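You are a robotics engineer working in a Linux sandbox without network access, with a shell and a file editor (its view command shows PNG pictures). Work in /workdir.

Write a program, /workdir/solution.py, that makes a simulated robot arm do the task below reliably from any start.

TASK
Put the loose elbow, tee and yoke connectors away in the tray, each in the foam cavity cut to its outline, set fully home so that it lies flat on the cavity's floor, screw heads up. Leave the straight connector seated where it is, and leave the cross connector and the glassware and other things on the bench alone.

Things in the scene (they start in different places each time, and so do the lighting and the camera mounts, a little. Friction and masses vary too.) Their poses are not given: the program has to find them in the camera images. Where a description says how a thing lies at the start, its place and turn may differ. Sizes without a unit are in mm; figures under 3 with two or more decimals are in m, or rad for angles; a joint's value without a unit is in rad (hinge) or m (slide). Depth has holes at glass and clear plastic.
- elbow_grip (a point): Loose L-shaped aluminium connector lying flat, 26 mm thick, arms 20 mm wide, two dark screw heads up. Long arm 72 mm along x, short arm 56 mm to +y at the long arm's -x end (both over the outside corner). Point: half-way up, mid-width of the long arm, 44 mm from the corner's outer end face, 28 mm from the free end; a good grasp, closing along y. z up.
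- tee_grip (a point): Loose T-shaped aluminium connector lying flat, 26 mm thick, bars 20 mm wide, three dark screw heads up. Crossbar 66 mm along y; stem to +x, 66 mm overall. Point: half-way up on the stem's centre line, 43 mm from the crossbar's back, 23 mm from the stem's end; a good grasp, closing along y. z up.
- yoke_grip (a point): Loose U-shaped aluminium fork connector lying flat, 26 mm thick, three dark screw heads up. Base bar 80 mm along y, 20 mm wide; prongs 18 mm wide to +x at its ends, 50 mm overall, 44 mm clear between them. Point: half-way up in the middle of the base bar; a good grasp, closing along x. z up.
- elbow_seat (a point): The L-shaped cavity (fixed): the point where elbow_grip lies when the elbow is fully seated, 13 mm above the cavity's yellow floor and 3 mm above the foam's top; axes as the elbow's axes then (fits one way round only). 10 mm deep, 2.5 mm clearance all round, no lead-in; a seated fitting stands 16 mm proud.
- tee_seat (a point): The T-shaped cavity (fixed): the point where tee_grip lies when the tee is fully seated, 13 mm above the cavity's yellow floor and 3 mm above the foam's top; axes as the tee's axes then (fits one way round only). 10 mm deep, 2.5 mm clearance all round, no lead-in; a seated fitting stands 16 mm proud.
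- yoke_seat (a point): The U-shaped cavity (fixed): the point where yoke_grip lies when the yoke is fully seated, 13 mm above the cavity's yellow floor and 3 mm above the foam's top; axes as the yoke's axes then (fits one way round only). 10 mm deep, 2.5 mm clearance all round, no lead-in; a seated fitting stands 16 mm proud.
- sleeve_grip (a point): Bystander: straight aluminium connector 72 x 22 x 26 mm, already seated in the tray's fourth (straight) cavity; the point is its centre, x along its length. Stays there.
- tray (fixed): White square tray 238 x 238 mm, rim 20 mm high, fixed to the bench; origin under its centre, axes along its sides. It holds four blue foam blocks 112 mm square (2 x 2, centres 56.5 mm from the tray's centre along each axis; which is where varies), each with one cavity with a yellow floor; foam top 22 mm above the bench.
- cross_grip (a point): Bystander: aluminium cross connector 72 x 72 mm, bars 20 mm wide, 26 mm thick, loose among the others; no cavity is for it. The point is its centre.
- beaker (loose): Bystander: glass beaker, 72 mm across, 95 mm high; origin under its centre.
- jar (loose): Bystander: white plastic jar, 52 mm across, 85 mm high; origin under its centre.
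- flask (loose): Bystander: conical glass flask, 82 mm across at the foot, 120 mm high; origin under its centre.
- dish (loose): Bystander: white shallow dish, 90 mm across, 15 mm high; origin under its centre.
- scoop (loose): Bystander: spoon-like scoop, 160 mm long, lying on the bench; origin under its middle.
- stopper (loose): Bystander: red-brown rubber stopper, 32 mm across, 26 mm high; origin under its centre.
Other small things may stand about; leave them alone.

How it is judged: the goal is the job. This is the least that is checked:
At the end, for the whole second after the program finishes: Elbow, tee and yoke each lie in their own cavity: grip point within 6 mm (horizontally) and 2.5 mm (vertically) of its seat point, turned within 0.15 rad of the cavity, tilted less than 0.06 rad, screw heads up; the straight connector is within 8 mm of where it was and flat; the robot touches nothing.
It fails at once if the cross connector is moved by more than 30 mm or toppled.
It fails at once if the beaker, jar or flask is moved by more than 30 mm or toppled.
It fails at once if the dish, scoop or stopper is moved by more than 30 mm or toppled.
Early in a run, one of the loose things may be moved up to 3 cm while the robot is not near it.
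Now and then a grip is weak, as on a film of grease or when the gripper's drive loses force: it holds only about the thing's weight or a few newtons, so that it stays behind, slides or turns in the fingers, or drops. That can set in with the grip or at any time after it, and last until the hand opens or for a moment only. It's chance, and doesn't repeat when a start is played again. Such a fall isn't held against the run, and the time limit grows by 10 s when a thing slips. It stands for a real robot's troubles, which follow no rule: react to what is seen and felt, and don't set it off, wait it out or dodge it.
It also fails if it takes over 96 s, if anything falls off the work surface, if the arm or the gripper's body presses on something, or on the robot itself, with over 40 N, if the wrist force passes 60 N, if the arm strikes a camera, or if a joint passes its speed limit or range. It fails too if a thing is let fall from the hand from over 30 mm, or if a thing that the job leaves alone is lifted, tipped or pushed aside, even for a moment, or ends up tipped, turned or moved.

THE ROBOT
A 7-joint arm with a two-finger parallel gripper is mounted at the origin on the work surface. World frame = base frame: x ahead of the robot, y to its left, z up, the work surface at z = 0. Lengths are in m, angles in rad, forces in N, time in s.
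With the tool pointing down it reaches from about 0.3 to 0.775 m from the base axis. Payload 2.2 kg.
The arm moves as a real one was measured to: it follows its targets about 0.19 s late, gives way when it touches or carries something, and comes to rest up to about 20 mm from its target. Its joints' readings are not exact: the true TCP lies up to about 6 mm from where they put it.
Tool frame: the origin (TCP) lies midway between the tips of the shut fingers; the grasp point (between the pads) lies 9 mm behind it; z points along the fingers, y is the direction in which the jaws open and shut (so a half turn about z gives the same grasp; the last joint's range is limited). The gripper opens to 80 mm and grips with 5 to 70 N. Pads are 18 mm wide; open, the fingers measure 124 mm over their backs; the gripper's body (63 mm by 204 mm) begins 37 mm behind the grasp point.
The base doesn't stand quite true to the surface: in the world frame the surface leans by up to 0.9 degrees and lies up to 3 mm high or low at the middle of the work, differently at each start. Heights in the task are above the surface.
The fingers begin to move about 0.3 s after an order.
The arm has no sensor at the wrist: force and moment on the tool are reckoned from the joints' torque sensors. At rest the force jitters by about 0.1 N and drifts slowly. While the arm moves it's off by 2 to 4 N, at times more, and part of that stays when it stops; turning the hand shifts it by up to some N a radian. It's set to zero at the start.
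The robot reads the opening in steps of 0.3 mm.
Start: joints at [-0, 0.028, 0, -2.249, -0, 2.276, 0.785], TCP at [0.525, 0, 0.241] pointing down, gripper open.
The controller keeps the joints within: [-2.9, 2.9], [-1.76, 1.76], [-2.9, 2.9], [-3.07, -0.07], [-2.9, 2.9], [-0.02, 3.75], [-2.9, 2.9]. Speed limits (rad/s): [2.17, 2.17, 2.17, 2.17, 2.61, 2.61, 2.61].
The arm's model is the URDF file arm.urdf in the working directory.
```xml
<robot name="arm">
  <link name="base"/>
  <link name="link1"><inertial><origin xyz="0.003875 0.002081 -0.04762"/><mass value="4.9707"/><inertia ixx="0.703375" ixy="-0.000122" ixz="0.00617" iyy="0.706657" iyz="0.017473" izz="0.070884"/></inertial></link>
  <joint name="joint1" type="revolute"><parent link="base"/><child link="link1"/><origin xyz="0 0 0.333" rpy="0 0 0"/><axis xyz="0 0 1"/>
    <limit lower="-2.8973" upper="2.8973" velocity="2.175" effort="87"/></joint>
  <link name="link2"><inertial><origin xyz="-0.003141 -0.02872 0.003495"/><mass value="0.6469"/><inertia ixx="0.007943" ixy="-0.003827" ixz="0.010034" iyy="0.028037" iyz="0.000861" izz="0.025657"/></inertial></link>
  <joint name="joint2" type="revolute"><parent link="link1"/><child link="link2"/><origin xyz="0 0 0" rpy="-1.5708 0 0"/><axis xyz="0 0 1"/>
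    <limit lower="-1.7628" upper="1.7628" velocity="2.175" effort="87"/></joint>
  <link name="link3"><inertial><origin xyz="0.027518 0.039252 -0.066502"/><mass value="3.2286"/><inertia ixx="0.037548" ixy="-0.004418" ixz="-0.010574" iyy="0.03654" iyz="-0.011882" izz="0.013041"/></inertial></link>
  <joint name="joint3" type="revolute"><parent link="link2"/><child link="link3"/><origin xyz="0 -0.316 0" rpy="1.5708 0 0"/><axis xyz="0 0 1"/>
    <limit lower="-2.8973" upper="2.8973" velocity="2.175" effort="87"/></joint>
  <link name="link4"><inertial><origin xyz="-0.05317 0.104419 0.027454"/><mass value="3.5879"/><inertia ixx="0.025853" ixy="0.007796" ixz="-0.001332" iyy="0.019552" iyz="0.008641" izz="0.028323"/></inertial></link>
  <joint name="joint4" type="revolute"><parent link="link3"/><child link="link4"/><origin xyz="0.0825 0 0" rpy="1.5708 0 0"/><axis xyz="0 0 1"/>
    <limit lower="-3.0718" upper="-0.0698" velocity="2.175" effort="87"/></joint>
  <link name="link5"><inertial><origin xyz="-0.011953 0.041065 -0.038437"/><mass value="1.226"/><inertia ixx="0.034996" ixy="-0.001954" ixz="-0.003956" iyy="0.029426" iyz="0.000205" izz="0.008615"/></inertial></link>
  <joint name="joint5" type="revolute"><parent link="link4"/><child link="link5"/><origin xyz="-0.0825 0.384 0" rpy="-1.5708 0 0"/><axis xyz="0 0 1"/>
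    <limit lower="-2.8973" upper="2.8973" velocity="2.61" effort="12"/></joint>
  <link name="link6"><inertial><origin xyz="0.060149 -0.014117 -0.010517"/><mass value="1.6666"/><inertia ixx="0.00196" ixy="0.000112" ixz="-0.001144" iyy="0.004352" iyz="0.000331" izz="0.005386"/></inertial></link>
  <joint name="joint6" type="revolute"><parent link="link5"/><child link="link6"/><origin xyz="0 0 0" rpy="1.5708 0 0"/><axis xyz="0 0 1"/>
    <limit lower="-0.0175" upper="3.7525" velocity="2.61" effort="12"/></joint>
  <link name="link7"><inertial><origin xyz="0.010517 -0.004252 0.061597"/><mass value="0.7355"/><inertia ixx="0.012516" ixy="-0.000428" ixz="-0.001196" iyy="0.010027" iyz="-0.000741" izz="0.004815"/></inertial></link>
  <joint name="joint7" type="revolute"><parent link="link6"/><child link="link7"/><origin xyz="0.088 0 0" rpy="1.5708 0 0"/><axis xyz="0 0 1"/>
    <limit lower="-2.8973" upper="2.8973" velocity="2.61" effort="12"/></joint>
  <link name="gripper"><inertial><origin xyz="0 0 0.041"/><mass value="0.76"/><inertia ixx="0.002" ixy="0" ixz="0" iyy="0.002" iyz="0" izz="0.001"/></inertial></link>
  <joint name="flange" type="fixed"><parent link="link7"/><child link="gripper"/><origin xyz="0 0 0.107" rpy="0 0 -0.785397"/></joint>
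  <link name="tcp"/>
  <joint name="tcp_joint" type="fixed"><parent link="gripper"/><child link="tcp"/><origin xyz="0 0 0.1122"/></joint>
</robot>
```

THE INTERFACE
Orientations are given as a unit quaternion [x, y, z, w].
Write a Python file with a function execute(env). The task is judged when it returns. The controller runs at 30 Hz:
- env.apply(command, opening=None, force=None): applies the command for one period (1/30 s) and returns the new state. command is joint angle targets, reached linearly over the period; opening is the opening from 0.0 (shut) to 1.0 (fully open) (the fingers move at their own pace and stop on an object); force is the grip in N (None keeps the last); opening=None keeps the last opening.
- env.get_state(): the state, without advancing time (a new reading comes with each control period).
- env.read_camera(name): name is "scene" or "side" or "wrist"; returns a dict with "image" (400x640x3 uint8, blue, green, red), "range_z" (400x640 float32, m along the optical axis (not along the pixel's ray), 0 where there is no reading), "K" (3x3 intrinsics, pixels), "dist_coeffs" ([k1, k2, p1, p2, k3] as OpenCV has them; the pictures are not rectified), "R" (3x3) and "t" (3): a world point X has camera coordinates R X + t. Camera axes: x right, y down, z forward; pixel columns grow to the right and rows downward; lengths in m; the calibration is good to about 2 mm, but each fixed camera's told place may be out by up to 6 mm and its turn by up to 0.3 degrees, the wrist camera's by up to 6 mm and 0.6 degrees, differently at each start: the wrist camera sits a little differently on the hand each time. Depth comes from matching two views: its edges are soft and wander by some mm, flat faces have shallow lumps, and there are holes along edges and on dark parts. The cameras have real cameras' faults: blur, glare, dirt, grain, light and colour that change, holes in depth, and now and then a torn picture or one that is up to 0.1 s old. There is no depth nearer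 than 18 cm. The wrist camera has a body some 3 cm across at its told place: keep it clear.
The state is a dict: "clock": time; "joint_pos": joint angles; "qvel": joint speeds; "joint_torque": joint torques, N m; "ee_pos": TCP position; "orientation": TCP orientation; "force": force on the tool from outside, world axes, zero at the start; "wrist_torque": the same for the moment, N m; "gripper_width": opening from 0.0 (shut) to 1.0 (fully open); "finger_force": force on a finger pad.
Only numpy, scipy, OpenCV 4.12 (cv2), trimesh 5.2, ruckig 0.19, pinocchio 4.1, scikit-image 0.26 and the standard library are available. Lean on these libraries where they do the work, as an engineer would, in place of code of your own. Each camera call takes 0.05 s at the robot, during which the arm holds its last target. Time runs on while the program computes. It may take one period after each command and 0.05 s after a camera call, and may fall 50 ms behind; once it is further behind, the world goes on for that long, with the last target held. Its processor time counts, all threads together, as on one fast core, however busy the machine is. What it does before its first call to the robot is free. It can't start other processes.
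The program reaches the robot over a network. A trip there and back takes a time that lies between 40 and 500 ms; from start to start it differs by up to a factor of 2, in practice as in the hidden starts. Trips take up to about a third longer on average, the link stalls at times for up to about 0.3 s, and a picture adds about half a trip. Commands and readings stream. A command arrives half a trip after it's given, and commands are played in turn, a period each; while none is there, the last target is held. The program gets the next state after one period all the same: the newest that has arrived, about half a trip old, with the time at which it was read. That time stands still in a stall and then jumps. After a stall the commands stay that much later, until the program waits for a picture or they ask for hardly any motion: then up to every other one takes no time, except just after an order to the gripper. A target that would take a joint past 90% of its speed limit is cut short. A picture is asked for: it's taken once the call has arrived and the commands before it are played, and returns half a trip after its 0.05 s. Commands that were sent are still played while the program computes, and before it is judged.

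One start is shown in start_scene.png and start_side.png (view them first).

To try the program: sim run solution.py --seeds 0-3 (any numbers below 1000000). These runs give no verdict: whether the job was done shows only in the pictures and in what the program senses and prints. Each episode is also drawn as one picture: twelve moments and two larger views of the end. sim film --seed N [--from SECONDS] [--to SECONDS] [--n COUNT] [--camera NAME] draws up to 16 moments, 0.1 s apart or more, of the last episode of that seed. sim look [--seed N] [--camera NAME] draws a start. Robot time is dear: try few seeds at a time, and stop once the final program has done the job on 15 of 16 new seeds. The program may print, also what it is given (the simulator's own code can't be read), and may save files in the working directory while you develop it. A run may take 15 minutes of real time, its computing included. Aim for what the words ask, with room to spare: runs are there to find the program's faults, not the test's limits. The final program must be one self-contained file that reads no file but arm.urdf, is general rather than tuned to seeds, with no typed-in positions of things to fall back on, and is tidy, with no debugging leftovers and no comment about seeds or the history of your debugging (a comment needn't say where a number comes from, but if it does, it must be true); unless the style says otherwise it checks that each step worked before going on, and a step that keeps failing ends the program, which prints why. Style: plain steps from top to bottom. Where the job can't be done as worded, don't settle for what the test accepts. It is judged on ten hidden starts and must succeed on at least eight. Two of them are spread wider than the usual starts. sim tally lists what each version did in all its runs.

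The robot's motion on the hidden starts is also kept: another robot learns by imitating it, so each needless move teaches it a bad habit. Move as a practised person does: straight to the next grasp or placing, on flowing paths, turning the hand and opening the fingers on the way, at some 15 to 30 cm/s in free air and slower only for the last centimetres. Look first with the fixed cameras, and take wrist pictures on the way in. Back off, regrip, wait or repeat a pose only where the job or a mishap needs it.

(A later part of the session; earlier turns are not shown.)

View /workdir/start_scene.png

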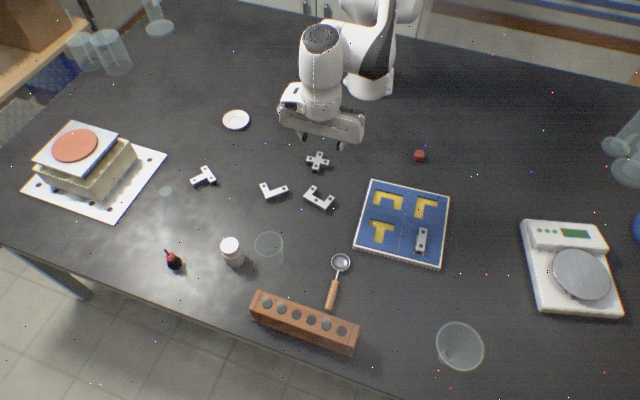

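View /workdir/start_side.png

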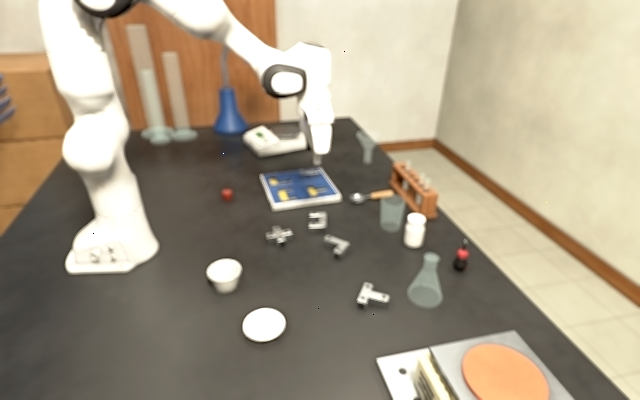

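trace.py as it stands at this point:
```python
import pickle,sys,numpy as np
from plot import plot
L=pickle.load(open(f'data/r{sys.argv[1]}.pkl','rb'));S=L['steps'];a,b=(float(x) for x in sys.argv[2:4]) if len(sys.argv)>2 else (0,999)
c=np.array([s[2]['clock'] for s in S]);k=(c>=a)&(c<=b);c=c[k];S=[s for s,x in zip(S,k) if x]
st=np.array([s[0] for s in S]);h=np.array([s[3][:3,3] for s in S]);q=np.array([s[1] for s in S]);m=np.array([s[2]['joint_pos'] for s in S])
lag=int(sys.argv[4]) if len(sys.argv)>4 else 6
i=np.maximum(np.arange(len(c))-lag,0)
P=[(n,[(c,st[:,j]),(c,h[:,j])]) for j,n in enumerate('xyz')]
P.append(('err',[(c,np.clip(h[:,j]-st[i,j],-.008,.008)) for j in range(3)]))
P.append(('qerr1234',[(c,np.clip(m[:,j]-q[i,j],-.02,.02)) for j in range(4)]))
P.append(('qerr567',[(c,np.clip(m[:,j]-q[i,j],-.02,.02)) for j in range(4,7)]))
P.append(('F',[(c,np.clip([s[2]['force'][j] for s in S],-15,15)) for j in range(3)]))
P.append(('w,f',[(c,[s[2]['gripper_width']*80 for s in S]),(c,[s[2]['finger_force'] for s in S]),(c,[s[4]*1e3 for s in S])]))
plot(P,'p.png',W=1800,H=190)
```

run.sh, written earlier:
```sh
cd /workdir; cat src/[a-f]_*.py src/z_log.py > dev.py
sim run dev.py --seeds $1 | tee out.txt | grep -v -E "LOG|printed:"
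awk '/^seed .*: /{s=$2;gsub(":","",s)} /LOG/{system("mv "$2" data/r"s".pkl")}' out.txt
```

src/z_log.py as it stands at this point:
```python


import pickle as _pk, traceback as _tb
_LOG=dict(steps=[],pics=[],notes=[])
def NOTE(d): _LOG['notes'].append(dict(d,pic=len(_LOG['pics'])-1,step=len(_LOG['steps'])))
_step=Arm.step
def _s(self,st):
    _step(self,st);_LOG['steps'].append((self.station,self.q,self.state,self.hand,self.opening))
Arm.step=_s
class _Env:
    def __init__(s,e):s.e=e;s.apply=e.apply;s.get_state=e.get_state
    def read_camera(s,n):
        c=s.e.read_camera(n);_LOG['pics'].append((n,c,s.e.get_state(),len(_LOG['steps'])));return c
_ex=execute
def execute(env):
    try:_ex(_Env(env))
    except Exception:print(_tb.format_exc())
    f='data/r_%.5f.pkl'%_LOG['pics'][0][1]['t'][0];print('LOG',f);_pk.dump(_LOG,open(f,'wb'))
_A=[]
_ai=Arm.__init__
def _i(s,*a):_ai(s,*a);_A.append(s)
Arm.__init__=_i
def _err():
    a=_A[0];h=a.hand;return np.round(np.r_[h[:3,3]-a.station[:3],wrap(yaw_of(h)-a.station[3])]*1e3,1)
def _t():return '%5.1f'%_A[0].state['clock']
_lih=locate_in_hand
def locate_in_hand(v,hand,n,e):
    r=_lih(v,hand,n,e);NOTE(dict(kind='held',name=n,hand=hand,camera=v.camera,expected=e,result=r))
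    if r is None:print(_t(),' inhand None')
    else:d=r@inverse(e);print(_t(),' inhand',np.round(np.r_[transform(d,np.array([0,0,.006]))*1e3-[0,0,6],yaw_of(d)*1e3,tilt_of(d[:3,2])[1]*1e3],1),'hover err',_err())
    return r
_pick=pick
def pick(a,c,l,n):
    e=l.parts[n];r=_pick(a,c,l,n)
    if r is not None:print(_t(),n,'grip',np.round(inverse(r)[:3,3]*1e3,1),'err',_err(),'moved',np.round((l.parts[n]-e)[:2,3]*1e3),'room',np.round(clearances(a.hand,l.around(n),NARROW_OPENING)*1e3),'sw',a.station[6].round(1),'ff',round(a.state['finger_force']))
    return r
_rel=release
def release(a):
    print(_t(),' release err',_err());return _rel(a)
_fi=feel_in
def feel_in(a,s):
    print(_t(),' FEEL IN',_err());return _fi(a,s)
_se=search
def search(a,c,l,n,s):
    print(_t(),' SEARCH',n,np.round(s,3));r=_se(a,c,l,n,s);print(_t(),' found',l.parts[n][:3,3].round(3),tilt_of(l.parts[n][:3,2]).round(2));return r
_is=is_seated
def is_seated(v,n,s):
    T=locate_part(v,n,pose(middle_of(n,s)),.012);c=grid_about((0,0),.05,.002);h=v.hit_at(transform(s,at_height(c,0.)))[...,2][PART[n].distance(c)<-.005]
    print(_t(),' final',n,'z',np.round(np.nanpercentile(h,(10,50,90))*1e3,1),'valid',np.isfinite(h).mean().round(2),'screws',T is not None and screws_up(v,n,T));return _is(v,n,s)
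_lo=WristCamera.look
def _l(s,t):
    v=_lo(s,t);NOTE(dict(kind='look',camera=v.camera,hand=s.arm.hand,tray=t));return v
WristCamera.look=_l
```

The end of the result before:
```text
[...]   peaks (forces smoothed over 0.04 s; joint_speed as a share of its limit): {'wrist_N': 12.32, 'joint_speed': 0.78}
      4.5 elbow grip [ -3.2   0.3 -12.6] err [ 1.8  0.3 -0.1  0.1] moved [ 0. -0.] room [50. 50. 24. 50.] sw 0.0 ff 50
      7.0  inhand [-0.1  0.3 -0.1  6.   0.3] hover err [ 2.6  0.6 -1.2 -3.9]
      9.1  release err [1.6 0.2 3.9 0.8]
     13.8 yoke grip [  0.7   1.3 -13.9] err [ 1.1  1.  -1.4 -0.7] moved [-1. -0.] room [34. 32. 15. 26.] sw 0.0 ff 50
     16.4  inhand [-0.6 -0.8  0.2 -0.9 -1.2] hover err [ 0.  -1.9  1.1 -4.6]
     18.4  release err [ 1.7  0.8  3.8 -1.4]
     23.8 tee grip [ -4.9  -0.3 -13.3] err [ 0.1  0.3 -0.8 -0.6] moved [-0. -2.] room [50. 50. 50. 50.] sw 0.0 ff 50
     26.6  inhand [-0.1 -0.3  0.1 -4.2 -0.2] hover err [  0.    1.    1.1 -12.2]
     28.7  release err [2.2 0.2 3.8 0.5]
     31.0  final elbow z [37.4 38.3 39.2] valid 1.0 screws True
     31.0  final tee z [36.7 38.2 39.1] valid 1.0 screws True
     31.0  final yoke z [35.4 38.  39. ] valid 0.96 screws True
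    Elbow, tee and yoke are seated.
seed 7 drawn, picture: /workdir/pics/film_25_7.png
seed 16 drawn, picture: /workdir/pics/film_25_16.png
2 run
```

```bash
cd /workdir; python trace.py 16 0 20 7
```

View /workdir/p.png

View /workdir/pics/film_25_7.png

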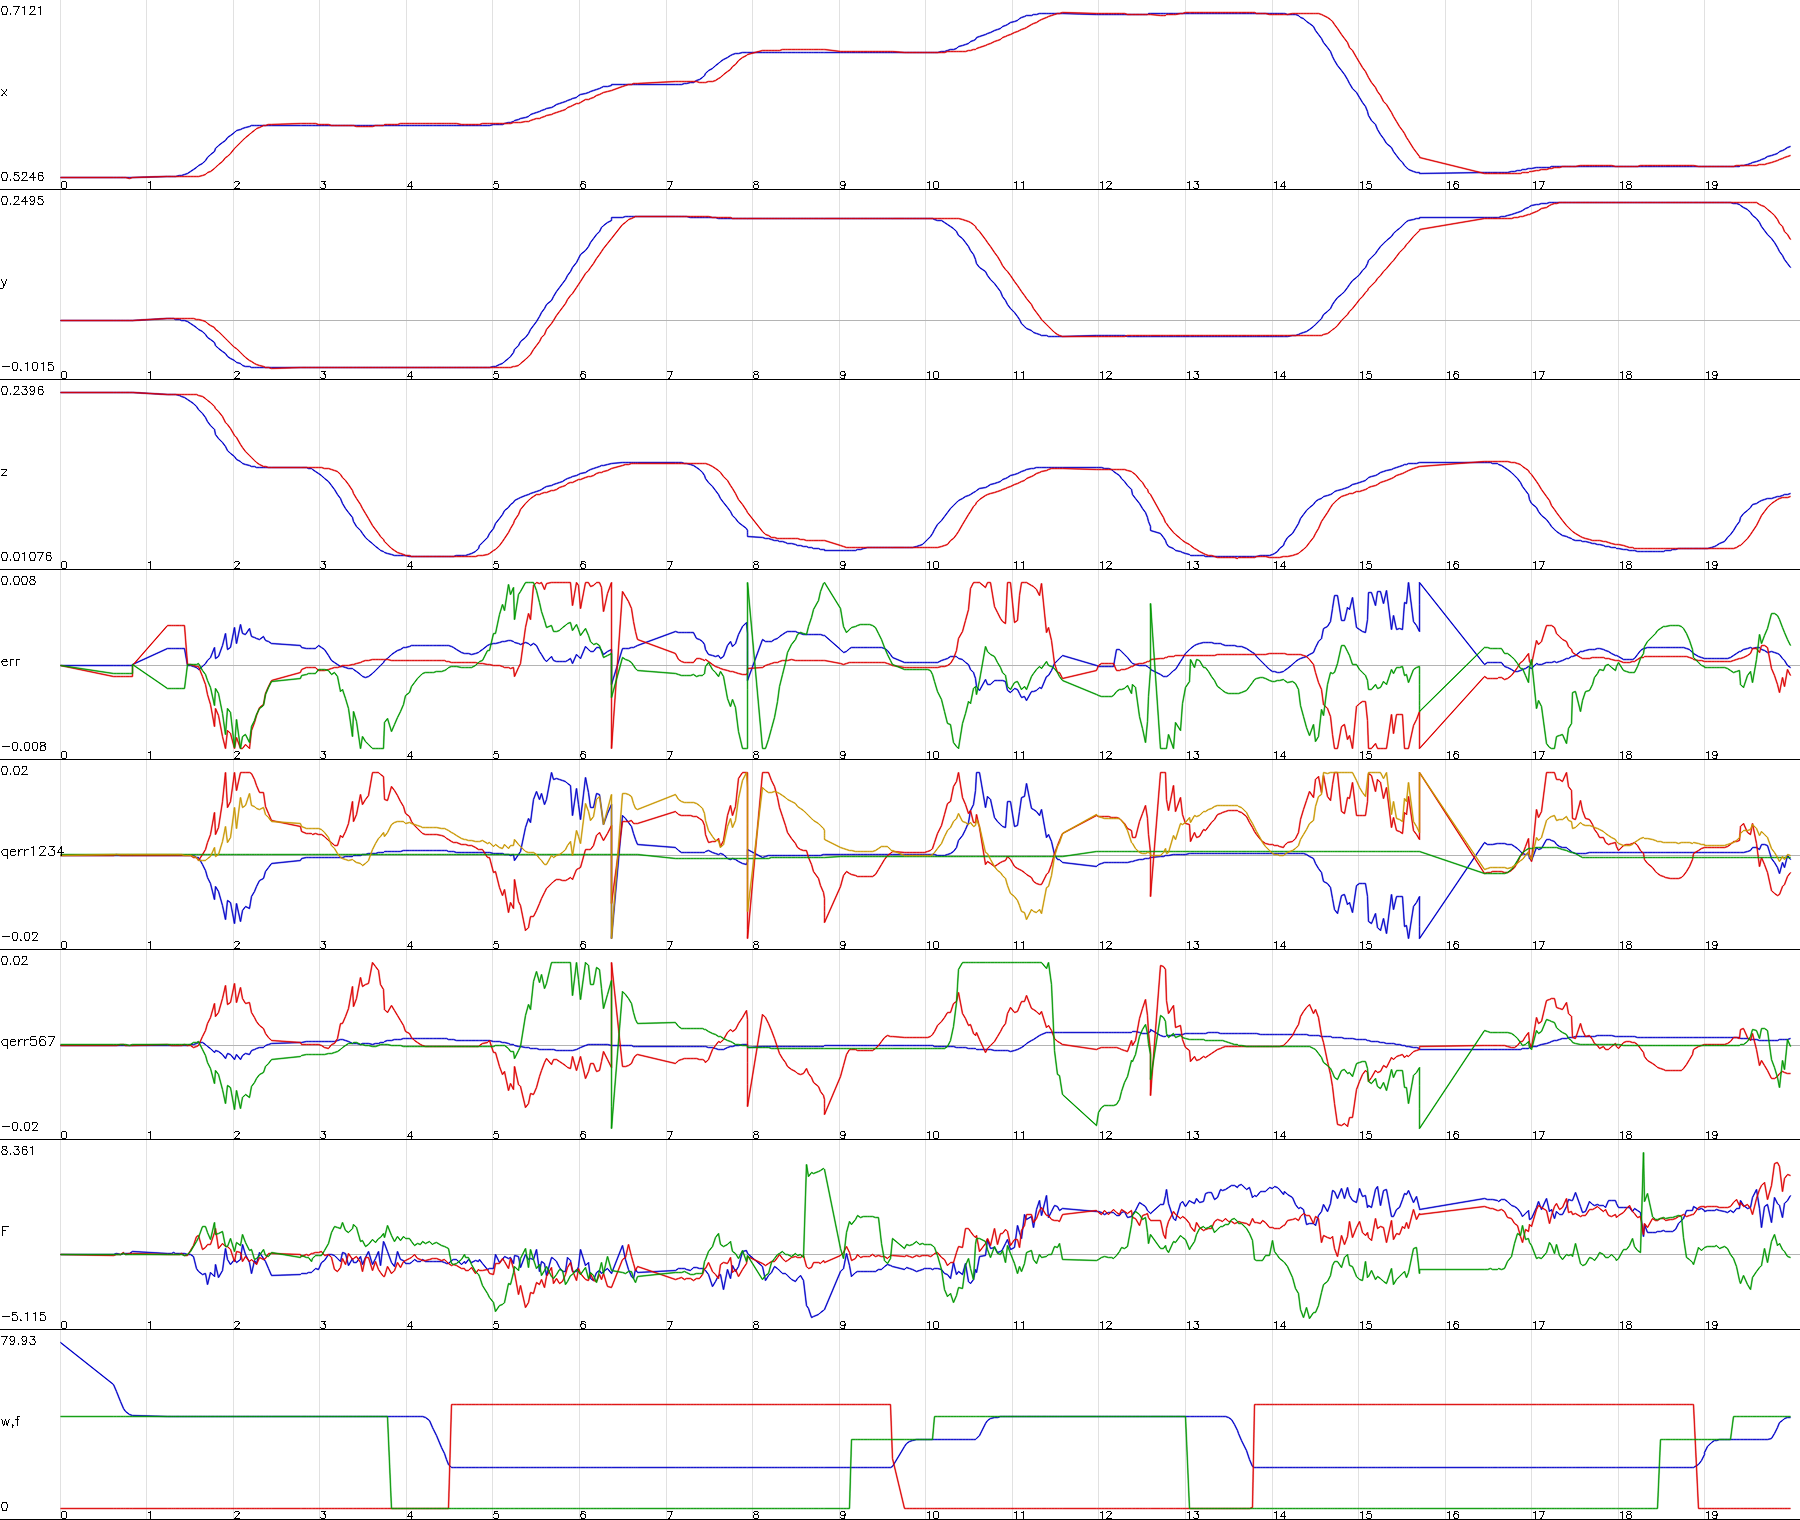

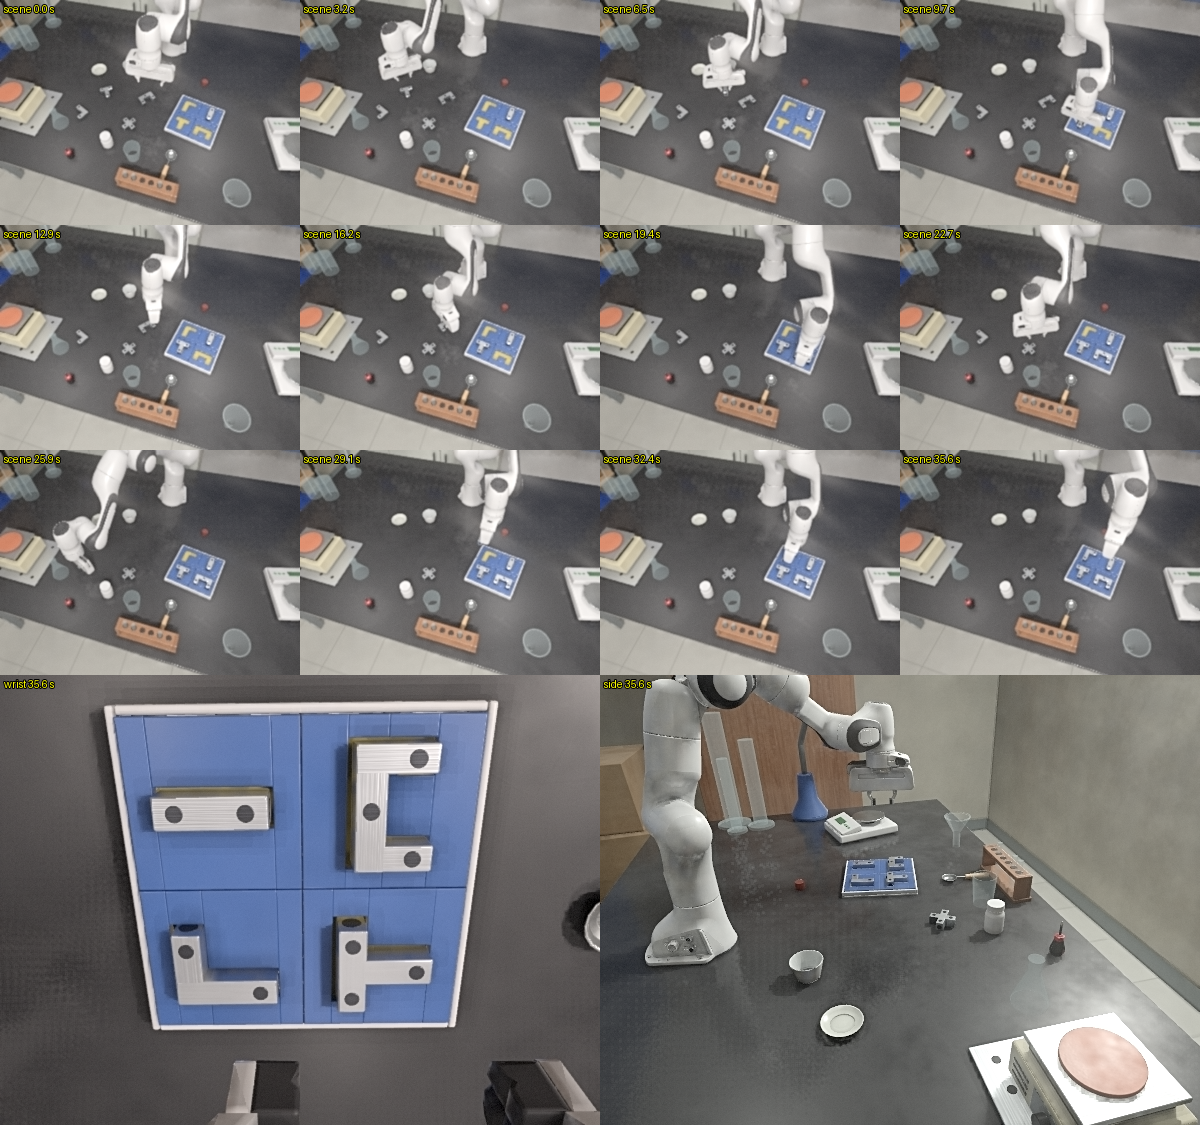

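```bash
cd /workdir; python - <<'E'
s=open('src/z_log.py').read()
s=s.replace("s.apply=e.apply;","").replace("    def read_camera(s,n):","    def apply(s,q,o=None,f=None):\n        _LOG.setdefault('cmd',[]).append((np.array(q),_A[0].load));return s.e.apply(q,o,f)\n    def read_camera(s,n):")
open('src/z_log.py','w').write(s)
E
bash run.sh 2,8,12,19
```

```text
seed 2: ran (45.05 s, 0.75 s of it while the program computed)
  peaks (forces smoothed over 0.04 s; joint_speed as a share of its limit): {'wrist_N': 20.5, 'joint_speed': 0.78}
      5.0 tee grip [ -5.    1.4 -12.7] err [ 1.3 -0.5 -0.2 -0.9] moved [ 9. 21.] room [37. 30. 23. 50.] sw 0.0 ff 50
      7.8  inhand [ 0.5 -0.7  0.6 14.1  2.3] hover err [-0.   1.3 -0.2  5.3]
      9.9  release err [ 1.   0.6  4.7 -0.9]
     15.0 yoke grip [ 26.7 -30.9 -13.7] err [ 0.3 -0.2 -1.2 -0.2] moved [ 3. -4.] room [50. 50. 33. 50.] sw 0.0 ff 50
     18.2  inhand [0.1 0.1 0.6 3.  1.3] hover err [ -0.1   1.   -0.9 -11.2]
     20.3  release err [1.4 0.4 4.5 1. ]
    The fingers closed to 1 mm, not on the elbow.
     27.3  release err [ 7.7 -2.2 24.4  4.3]
    The fingers closed to 1 mm, not on the elbow.
     32.4  release err [ 7.5 -2.8 24.2  0.3]
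    The fingers closed to 1 mm, not on the elbow.
     37.6  release err [ 7.5 -2.5 24.4  3.9]
    The fingers closed to 1 mm, not on the elbow.
     42.8  release err [ 7.4 -2.7 24.1 -0.8]
    Stopped: the elbow is not in its cavity after 4 tries.
seed 8: ran (35.17 s, 0.74 s of it while the program computed)
  peaks (forces smoothed over 0.04 s; joint_speed as a share of its limit): {'wrist_N': 5.36, 'joint_speed': 0.68}
      5.2 elbow grip [ -3.3   0.6 -10.9] err [ 1.7 -0.3  1.6 -0.6] moved [12.  4.] room [27. 23. 24. 50.] sw 0.0 ff 50
      7.7  inhand [-0.3  0.6 -0.7  8.4  0.3] hover err [2.1 1.2 0.2 3.3]
      9.8  release err [ 1.7  0.7  3.3 -0.5]
     14.2 tee grip [ -6.   -1.2 -12.9] err [ 1.5  0.4 -0.4 -0. ] moved [-2.  5.] room [50. 50. 36. 40.] sw 0.0 ff 50
     18.0  inhand [ 0.2  0.9 -1.  -0.6 -5.4] hover err [-0.7 -0.1  0.7 10.9]
     20.0  release err [ 0.7  0.8  2.6 -0.3]
     25.5 yoke grip [ -0.8   0.2 -13.4] err [ 0.8 -0.3 -0.9 -1. ] moved [-8. -2.] room [50. 50. 34. 50.] sw 0.0 ff 50
     29.1  inhand [ 0.2 -0.1  0.2 -6.5  1.7] hover err [ 0.2  1.2 -2.5 -9.7]
     31.1  release err [ 1.4 -0.   4.  -0.9]
     33.7  final elbow z [37.4 38.2 39.3] valid 1.0 screws True
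     33.7  final tee z [37.2 38.3 39.4] valid 1.0 screws True
     33.7  final yoke z [37.  38.1 39.2] valid 1.0 screws True
    Elbow, tee and yoke are seated.
seed 12: ran (41.68 s, 0.85 s of it while the program computed)
  peaks (forces smoothed over 0.04 s; joint_speed as a share of its limit): {'wrist_N': 6.72, 'joint_speed': 0.58}
      5.5 elbow grip [ -3.9  -1.4 -11.2] err [ 1.1 -1.3  1.3 -2. ] moved [-2. -4.] room [20. 20. 38. 50.] sw 0.0 ff 50
    The elbow has slipped out of the fingers.
      6.4  SEARCH elbow [[ 0.367 -0.327  0.015]
     [ 0.362 -0.308  0.026]]
      7.8  found [ 0.371 -0.326  0.026] [-0.  0.]
     11.0 elbow grip [ -3.6  -1.2 -11.1] err [ 1.4 -1.1  1.4  0.4] moved [-0. -1.] room [17. 18. 38. 50.] sw 0.0 ff 50
     14.6  inhand [-0.2 -1.   0.1 -9.2  0.2] hover err [ 1.7  1.3 -1.4 -2.3]
     16.7  release err [ 2.   0.6  4.4 -0.2]
     22.1 tee grip [ -6.6  -0.8 -12.6] err [ 1.7  0.1 -0.1  0. ] moved [22.  9.] room [50. 50. 50. 50.] sw 0.0 ff 50
     25.4  inhand [-0.4  0.7 -0.1  2.2  2.5] hover err [-0.6  0.5  0.8  8.9]
     27.4  release err [ 1.2  0.5  3.3 -0.8]
     32.5 yoke grip [  0.7   0.3 -14.3] err [-0.1  0.8 -1.8 -0.3] moved [2. 1.] room [50. 50. 21. 50.] sw 0.0 ff 50
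     35.5  inhand [ 0.4 -0.1  0.2  0.3 -2.8] hover err [-0.4  1.2  1.1 -8.8]
     37.5  release err [ 1.1  0.5  3.9 -1.2]
     40.2  final elbow z [37.2 38.2 39.1] valid 1.0 screws True
     40.2  final tee z [37.1 38.2 39.1] valid 1.0 screws True
     40.2  final yoke z [37.1 38.3 39.4] valid 0.99 screws True
    Elbow, tee and yoke are seated.
seed 19: ran (34.86 s, 0.76 s of it while the program computed)
  peaks (forces smoothed over 0.04 s; joint_speed as a share of its limit): {'wrist_N': 5.54, 'joint_speed': 0.78}
      5.2 elbow grip [ -3.3  -0.7 -12.5] err [ 1.8 -0.5 -0.  -0.7] moved [-5. -4.] room [50. 50. 35. 50.] sw 0.0 ff 41
      8.4  inhand [ 0.7 -0.8 -0.3  1.5  0.2] hover err [-1.3  0.6  3.8 -2.8]
     10.5  release err [ 1.3  1.   3.8 -0.9]
     15.6 tee grip [ -3.9   1.1 -12. ] err [ 1.5 -0.3  0.5 -0. ] moved [-27.   4.] room [31. 32. 38. 50.] sw 0.0 ff 50
     18.5  inhand [ 0.9  1.8 -0.5  2.1  0.1] hover err [ 0.6  1.5 -0.5  1.8]
     20.6  release err [ 2.   0.5  3.8 -0.7]
     26.2 yoke grip [ -0.   -0.5 -13.2] err [ 0.4 -0.2 -0.7 -0.9] moved [ 3. -2.] room [50. 50. 50. 50.] sw 0.0 ff 50
     28.8  inhand [-0.4  0.5  0.   0.8  4.9] hover err [-0.6  1.2  0.7 -8.3]
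     30.9  release err [ 1.7  0.9  4.  -0.1]
     33.4  final elbow z [37.2 38.1 39.2] valid 1.0 screws True
     33.4  final tee z [37.3 38.4 39.3] valid 0.99 screws True
     33.4  final yoke z [37.2 38.2 39.2] valid 0.97 screws True
    Elbow, tee and yoke are seated.
seed 2 drawn, picture: /workdir/pics/film_29_2.png
seed 8 drawn, picture: /workdir/pics/film_29_8.png
seed 12 drawn, picture: /workdir/pics/film_29_12.png
seed 19 drawn, picture: /workdir/pics/film_29_19.png
4 run
```

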